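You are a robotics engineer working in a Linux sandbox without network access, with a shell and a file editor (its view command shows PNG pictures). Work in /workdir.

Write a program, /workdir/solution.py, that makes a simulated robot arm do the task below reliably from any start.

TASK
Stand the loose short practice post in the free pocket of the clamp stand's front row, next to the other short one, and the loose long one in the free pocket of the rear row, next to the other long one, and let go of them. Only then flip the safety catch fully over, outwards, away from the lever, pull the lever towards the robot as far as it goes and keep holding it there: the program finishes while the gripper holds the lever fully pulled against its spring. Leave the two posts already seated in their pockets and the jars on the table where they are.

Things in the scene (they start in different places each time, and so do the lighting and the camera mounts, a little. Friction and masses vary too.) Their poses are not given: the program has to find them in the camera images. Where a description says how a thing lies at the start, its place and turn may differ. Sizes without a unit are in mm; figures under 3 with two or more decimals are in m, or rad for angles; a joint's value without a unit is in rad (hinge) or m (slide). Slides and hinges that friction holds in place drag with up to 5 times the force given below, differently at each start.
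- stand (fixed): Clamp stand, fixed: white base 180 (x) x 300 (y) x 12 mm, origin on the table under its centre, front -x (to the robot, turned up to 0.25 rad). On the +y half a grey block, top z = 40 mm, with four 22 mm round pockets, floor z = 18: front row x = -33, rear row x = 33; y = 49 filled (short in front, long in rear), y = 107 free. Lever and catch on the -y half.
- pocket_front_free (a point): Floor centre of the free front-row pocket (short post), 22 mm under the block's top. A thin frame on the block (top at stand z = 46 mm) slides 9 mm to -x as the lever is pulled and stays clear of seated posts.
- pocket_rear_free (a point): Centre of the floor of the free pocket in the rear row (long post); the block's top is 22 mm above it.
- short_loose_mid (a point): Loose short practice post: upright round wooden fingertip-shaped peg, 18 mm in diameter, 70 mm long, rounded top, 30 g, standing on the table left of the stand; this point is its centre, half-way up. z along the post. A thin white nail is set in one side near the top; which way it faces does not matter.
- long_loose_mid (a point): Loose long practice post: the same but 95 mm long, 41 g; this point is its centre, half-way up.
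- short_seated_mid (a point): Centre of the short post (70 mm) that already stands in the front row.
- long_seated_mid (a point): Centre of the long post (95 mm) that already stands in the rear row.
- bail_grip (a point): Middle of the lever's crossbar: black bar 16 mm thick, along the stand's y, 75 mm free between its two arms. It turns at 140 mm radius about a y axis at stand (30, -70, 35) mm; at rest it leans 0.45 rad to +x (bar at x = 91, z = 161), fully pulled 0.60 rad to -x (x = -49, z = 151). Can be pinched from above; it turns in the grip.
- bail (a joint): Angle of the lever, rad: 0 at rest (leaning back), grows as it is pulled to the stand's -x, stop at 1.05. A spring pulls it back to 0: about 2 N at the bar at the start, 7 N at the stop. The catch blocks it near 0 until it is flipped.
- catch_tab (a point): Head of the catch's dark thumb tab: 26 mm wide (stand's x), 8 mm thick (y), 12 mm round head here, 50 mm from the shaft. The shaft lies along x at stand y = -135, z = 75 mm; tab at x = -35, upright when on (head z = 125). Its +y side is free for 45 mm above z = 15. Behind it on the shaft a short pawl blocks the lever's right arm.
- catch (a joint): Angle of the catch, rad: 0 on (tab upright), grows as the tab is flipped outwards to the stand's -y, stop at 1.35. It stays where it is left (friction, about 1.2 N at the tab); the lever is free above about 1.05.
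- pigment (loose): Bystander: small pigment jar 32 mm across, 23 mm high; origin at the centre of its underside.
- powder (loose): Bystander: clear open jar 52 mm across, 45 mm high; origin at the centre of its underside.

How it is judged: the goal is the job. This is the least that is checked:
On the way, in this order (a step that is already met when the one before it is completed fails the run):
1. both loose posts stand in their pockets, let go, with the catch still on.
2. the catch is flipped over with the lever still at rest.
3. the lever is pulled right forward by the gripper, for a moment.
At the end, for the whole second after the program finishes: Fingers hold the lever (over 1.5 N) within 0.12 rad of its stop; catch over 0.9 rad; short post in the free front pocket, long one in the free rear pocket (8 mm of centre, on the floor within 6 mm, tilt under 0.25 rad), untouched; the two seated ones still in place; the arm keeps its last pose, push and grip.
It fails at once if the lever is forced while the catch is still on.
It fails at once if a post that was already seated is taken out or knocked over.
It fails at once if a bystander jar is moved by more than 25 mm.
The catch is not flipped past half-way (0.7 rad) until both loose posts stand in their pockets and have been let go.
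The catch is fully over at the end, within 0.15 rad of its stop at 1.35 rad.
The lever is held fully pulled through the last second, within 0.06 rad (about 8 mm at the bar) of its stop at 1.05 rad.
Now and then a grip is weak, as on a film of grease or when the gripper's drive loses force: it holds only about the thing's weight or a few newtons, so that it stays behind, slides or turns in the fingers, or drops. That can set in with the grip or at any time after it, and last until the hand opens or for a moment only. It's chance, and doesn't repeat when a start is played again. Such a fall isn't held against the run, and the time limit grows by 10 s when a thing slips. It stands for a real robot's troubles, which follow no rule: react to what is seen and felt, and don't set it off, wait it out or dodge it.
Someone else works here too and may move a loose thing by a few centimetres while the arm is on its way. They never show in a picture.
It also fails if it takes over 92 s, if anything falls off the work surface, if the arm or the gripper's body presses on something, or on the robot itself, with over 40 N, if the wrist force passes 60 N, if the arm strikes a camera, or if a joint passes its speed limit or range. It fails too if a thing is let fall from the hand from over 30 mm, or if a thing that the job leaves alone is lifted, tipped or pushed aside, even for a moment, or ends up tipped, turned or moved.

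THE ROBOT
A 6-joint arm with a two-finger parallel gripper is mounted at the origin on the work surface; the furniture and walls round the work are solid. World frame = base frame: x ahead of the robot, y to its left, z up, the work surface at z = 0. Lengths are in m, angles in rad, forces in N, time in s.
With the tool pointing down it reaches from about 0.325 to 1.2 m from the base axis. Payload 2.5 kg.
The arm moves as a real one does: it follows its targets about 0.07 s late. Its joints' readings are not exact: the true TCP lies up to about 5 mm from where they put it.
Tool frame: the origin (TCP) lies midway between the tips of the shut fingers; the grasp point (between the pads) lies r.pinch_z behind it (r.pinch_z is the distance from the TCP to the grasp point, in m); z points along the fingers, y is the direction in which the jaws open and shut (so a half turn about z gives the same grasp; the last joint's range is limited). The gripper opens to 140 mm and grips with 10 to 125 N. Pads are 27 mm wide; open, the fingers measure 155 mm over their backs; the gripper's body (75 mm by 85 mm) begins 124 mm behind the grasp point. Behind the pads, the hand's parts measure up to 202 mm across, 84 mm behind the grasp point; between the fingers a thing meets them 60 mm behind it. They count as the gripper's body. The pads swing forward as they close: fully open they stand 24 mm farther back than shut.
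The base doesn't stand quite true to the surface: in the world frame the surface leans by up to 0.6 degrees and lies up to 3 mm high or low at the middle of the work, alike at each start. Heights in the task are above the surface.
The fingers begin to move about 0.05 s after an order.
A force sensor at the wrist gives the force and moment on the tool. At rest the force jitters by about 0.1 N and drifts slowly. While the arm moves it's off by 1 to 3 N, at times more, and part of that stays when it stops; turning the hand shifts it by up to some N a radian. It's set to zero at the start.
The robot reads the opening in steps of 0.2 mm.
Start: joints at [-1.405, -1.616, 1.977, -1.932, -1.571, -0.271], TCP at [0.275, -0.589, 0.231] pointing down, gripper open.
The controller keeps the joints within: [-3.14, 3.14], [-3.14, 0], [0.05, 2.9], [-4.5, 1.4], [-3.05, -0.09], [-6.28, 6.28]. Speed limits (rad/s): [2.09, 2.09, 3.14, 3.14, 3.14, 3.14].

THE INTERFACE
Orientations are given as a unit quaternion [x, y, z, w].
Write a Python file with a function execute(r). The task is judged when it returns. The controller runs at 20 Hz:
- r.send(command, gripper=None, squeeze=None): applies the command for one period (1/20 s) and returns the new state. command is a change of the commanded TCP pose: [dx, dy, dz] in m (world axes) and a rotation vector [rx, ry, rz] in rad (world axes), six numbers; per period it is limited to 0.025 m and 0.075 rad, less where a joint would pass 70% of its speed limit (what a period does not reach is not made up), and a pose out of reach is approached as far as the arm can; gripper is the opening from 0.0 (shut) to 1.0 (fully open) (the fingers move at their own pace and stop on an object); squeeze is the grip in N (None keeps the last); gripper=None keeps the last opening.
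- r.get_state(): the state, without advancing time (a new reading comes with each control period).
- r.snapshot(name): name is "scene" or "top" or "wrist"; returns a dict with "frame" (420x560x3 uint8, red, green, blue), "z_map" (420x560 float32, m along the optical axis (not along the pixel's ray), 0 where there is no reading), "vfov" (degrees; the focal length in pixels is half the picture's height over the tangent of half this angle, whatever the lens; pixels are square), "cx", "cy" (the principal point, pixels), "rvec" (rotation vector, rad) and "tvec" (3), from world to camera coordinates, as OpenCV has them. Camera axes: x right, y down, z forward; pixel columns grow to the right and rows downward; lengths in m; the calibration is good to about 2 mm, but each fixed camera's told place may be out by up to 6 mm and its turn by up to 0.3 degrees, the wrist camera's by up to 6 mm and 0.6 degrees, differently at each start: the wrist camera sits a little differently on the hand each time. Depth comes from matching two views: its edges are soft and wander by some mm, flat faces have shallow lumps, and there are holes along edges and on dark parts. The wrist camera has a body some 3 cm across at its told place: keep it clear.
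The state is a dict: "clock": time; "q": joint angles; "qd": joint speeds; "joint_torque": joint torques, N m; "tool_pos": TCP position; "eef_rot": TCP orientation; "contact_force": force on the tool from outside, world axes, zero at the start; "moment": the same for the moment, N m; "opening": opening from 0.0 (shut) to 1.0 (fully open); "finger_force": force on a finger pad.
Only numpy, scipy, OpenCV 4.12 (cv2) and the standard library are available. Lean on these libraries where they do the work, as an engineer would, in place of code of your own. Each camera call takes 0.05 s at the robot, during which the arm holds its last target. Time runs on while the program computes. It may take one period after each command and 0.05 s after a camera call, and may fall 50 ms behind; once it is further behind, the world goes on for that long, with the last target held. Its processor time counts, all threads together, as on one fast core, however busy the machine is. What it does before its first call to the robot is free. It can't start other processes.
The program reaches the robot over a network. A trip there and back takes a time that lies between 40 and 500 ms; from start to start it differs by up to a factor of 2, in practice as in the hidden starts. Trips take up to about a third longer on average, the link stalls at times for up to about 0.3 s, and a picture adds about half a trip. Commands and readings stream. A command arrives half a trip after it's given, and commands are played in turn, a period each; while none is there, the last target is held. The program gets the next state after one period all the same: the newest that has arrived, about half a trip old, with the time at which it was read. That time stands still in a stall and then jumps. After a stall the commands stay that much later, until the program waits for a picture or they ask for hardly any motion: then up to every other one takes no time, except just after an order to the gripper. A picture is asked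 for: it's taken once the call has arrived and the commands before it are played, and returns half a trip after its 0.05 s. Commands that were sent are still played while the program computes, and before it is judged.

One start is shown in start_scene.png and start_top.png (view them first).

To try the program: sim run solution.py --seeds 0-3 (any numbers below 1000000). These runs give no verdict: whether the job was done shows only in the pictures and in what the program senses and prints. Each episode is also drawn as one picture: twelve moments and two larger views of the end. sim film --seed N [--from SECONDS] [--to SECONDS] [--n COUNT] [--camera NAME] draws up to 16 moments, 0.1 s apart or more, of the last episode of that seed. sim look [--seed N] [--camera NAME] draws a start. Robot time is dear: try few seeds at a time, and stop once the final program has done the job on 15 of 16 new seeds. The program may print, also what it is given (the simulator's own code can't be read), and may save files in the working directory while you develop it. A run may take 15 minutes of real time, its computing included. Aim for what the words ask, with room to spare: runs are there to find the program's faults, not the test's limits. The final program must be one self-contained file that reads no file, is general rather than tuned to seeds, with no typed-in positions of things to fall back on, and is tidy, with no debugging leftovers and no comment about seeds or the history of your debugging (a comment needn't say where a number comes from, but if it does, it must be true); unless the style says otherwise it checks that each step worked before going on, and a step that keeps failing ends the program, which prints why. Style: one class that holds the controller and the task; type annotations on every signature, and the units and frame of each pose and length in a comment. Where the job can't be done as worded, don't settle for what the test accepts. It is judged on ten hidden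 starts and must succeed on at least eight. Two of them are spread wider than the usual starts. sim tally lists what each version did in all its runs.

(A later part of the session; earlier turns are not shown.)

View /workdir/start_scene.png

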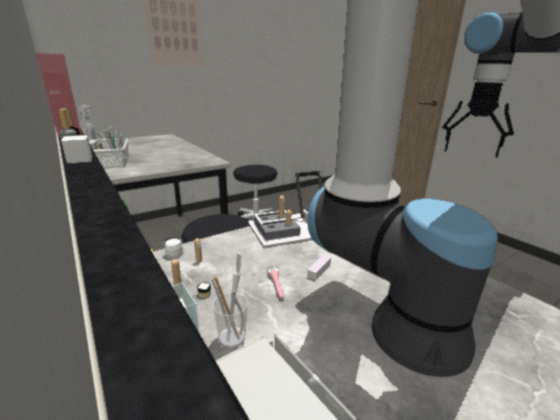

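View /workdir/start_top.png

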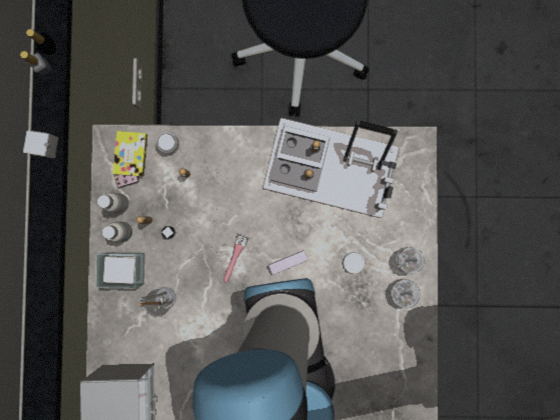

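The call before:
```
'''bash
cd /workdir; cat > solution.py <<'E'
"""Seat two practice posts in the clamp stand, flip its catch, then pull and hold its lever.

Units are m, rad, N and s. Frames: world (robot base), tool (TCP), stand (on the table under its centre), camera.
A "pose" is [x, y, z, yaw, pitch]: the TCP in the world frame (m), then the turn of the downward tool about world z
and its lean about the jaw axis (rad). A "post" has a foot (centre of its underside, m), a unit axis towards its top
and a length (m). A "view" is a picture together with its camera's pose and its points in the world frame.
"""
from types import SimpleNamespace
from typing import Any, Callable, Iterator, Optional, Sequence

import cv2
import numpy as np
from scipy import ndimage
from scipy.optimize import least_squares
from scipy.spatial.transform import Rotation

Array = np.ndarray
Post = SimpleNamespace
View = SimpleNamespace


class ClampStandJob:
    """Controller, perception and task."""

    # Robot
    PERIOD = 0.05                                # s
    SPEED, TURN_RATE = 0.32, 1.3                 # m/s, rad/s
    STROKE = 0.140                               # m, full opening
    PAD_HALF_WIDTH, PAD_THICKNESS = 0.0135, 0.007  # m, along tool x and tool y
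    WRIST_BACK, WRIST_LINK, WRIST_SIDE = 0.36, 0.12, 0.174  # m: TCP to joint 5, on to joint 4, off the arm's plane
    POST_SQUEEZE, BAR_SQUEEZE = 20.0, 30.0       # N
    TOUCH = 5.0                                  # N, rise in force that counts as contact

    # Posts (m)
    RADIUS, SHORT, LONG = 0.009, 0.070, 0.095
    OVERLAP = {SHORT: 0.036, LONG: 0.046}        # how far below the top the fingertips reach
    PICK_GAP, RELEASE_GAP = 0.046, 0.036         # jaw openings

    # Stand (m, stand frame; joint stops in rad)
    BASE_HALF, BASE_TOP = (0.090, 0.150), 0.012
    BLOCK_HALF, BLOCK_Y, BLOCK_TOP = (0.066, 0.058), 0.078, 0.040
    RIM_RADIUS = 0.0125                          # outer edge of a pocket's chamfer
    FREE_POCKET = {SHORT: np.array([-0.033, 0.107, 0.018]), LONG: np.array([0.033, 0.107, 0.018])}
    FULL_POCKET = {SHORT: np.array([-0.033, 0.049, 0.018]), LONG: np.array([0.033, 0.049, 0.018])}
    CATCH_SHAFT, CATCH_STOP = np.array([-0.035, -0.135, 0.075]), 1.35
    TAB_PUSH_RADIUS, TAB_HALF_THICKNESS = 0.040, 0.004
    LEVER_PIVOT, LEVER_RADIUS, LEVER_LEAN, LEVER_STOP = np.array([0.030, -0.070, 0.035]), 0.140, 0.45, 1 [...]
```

```text
-0.19999792936196065 3
  refine True [-2.4866 -1.6063 -0.0054] -0.0104 -0.21041590206742572
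  refine True [-3.1998 -0.6764  0.0163] 0.0187 -0.21167923307548298
  tip [-1.8511 -4.8382]
  tip [-1.8804 -4.8117]
  refine True [-0.0377  0.1856  0.0302] 0.0 -0.21167790178053691
mount [-1.7715 -3.6176 -0.9034  1.0347 -4.4027 -0.6316] 1.569274659
-0.19999792936196065 3
  refine True [-2.4866 -1.6063 -0.0054] -0.0104 -0.21041590206742572
  refine True [-3.1998 -0.6764  0.0163] 0.0187 -0.21167923307548298
  tip [-1.8511 -4.8382]
  tip [-1.8804 -4.8117]
  refine True [-0.1242  0.1813  0.0568] 0.0021 -0.20959165513521721
mount [-0.7495 -4.4711  2.0138  0.847  -6.4221 -2.9015] 1.3020719689999996
  refine True [ 0.8471 -0.7818  0.5614] -0.0021 -0.2116720300390627
  refine True [ 0.3319 -0.2819  0.0725] -0.0021 -0.21167128842512517
  refine True [ 0.3208 -0.2682 -0.237 ] -0.0021 -0.211670997542036
  refine True [0.5347 0.0109 0.0207] 0.0 -0.20958644895250106
  refine True [ 1.7792 -1.1887  0.0589] -0.0 -0.20959248999250105
2 0.07 [550.7653 195.3027  64.772 ] [-0.0382  0.0769 -0.9963] 9.8 0.46875
3 0.095 [548.1963 200.7163  -0.7928] [ 0.0017 -0.0043  1.    ] 10.6 0.4375
4 0.095 [547.8971 200.4432  -0.9234] [ 0.0015 -0.0042  1.    ] 10.1 0.46875
5 0.095 [547.7719 200.39    -1.5448] [ 0.0015 -0.0056  1.    ] 24.8 0.0
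7 0.095 [550.0762 199.1107  -2.0593] [ 0.0012 -0.0048  1.    ] 18.0 0.0
8 0.07 [475.066  323.9497  62.2378] [-0.0211  0.035  -0.9992] 17.7 0.15625
8 0.095 [547.0977 200.6508  83.8674] [-0.0255  0.0019 -0.9997] 14.5 0.0
9 0.07 [491.3439 315.726    1.0561] [0.0155 0.0019 0.9999] 28.1 0.6875
9 0.095 [546.0288 200.5617  -1.7691] [ 0.0045 -0.004   1.    ] 24.8 0.0
10 0.095 [485.273  316.0337 -27.0213] [ 0.0688 -0.0009  0.9976] 17.0 0.0
10 0.095 [545.1699 200.429   83.1583] [-0.0045 -0.0196 -0.9998] 12.2 0.0
11 0.07 [491.4079 315.4444  58.2335] [-0.0341  0.0057 -0.9994] 12.9 0.0
11 0.095 [545.2934 199.898   -2.3308] [ 0.0017 -0.0019  1.    ] 23.5 0.0
0.20000648348896527 5
  refine True [ 0.2922 -4.2771  0.0052] -0.0313 0.2287544151044983
  refine True [-1.999  -0.4797  0.0111] 0.0167 0.2254459785733524
  tip [ 3.7978 -3.7513]
  tip [ 3.7007 -3.6904]
  refine True [ 0.1951  0.0198 -0.0288] 0.0 0.22544926146995425
mount [ 2.1723 -2.0621 -0.5134  3.083   2.0231  0.2378] 1.4706952450000008
0.20000648348896527 5
  refine True [ 0.2922 -4.2771  0.0052] -0.0313 0.2287544151044983
  refine True [-1.999  -0.4797  0.0111] 0.0167 0.2254459785733524
  tip [ 3.7978 -3.7513]
  tip [ 3.7007 -3.6904]
  refine True [ 0.117  -0.0247  0.0107] 0.0021 0.22753610784902398
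mount [ 3.3538 -2.8516  2.4817  3.1084 -0.3215 -2.3052] 1.5979998119999994
  refine True [ 0.3489 -0.2392  0.7387] -0.0021 0.225458118819843
  refine True [-0.0037  0.0012  0.0893] 0.0 0.22754227895623977
  refine True [ 0.3256 -0.2406 -0.3102] -0.0021 0.22545948815821065
  refine True [-0.0785  0.5576  0.0541] 0.0042 0.2317090340387334
  refine True [ 0.8966 -0.6568  0.0595] 0.0021 0.22961919049043888
2 0.07 [383.2625 258.7979  66.8585] [-0.1109  0.0154 -0.9937] 20.6 0.4375
3 0.07 [375.7111 260.5611   1.0946] [ 0.0369 -0.0403  0.9985] 9.5 0.0
3 0.07 [417.7083 300.3813   2.4834] [ 0.0037 -0.0049  1.    ] 13.2 0.5
4 0.07 [377.0686 258.8916   2.6994] [ 0.0037 -0.005   1.    ] 12.4 0.46875
5 0.07 [375.9754 260.1824   1.2149] [ 0.0345 -0.0329  0.9989] 7.7 0.0
5 0.07 [417.5113 300.4044   2.3455] [ 0.0037 -0.0051  1.    ] 12.5 0.5
7 0.07 [378.7449 258.5507  61.2967] [-0.0165  0.0231 -0.9996] 10.0 0.0
7 0.095 [419.2296 299.5972   1.6212] [ 0.0037 -0.0049  1.    ] 6.2 0.53125
8 0.07 [377.2723 258.7129  60.6695] [-0.0339  0.0108 -0.9994] 14.4 0.1875
8 0.095 [416.4262 300.7416  -0.1796] [ 0.0256 -0.0081  0.9996] 14.0 0.0
9 0.07 [377.3742 258.611    1.5756] [ 0.0038 -0.005   1.    ] 11.5 0.5625
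9 0.095 [417.7071 300.397    0.1993] [ 0.0063 -0.0049  1.    ] 21.1 0.0
10 0.095 [378.0489 259.3598  61.7037] [-0.0774  0.0108 -0.9969] 12.9 0.0
10 0.095 [417.0437 301.2357   0.0239] [ 0.0156 -0.0208  0.9997] 12.7 0.0
11 0.07 [376.9748 259.4503   0.2966] [ 0.0046 -0.0049  1.    ] 22.7 0.0
11 0.095 [417.4015 301.1009   0.0276] [ 0.0162 -0.0228  0.9996] 7.5 0.0
-0.24999850841719037 4
  refine True [-1.0707 -1.6541  0.0101] -0.0083 -0.23834924494211396
  refine True [-3.0631 -0.0714  0.0112] 0.0188 -0.23954355881200037
  tip [-1.8761 -4.7162]
  tip [-1.8484 -4.7495]
  refine True [-0.0274  0.1021 -0.048 ] 0.0 -0.23953797136024996
mount [-3.7282 -2.8612 -0.7156  2.6572  5.3528  2.0963] 1.7616485060000002
-0.24999850841719037 4
  refine True [-1.0707 -1.6541  0.0101] -0.0083 -0.23834924494211396
  refine True [-3.0631 -0.0714  0.0112] 0.0188 -0.23954355881200037
  tip [-1.8761 -4.7162]
  tip [-1.8484 -4.7495]
  refine True [-0.0241  0.0706 -0.0466] 0.0 -0.2395334533873974
mount [-3.0227 -3.9603  2.7707  2.2337  3.969   0.3838] 1.697055283000001
  refine True [-0.1267  0.0461  0.5899] 0.0021 -0.2374420718917118
  refine True [-0.1238  0.0465  0.0972] 0.0021 -0.23744145481203993
  refine True [-0.0011 -0.5    -0.0761] 0.0 -0.23952342883428923
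  refine True [ 0.0916 -0.2433  0.0961] -0.0021 -0.24161490289470083
  refine True [ 0.3554 -1.2873  0.0611] 0.0042 -0.23537023712062877
2 0.095 [506.856  158.7384   0.633 ] [ 0.0074 -0.0305  0.9995] 13.3 0.0
3 0.095 [496.3901 270.6641   1.8269] [ 0.0025 -0.006   1.    ] 12.4 0.59375
3 0.095 [506.729  157.5646  -0.5377] [ 0.003  -0.0073  1.    ] 18.0 0.0
4 0.095 [506.8967 157.0502  -0.4173] [ 0.0031 -0.0071  1.    ] 16.6 0.0
5 0.095 [495.8535 270.2929   2.1739] [ 0.0025 -0.0061  1.    ] 18.7 0.5
5 0.095 [506.693  157.2862  -0.4003] [ 0.0032 -0.007   1.    ] 20.5 0.0
6 0.095 [506.8183 155.5975  -0.2471] [ 0.0035 -0.0064  1.    ] 18.0 0.15625
7 0.095 [497.3065 269.012    0.3635] [ 0.0025 -0.006   1.    ] 3.3 0.75
7 0.095 [508.2638 155.9535  -1.5598] [ 0.0026 -0.0068  1.    ] 19.1 0.0
8 0.07 [495.7619 269.5835  60.9095] [-0.0224  0.0291 -0.9993] 10.8 0.0
8 0.095 [506.1987 156.9209  -0.6268] [ 0.0037 -0.006   1.    ] 20.6 0.0
9 0.07 [495.8126 269.9051   0.3474] [ 0.0029 -0.0066  1.    ] 18.0 0.0
9 0.095 [506.5322 156.461   -1.1261] [ 0.0039 -0.0061  1.    ] 18.9 0.0
10 0.07 [495.2607 270.0097  -0.4813] [ 0.0033 -0.006   1.    ] 20.9 0.0
10 0.095 [506.1369 156.5643  -1.0648] [ 0.0033 -0.0049  1.    ] 20.2 0.0
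11 0.07 [495.3476 269.6438  -0.5196] [ 0.0034 -0.006   1.    ] 20.4 0.0
11 0.095 [506.2537 156.0012  -1.7413] [ 0.0029 -0.0051  1.    ] 19.5 0.0
```

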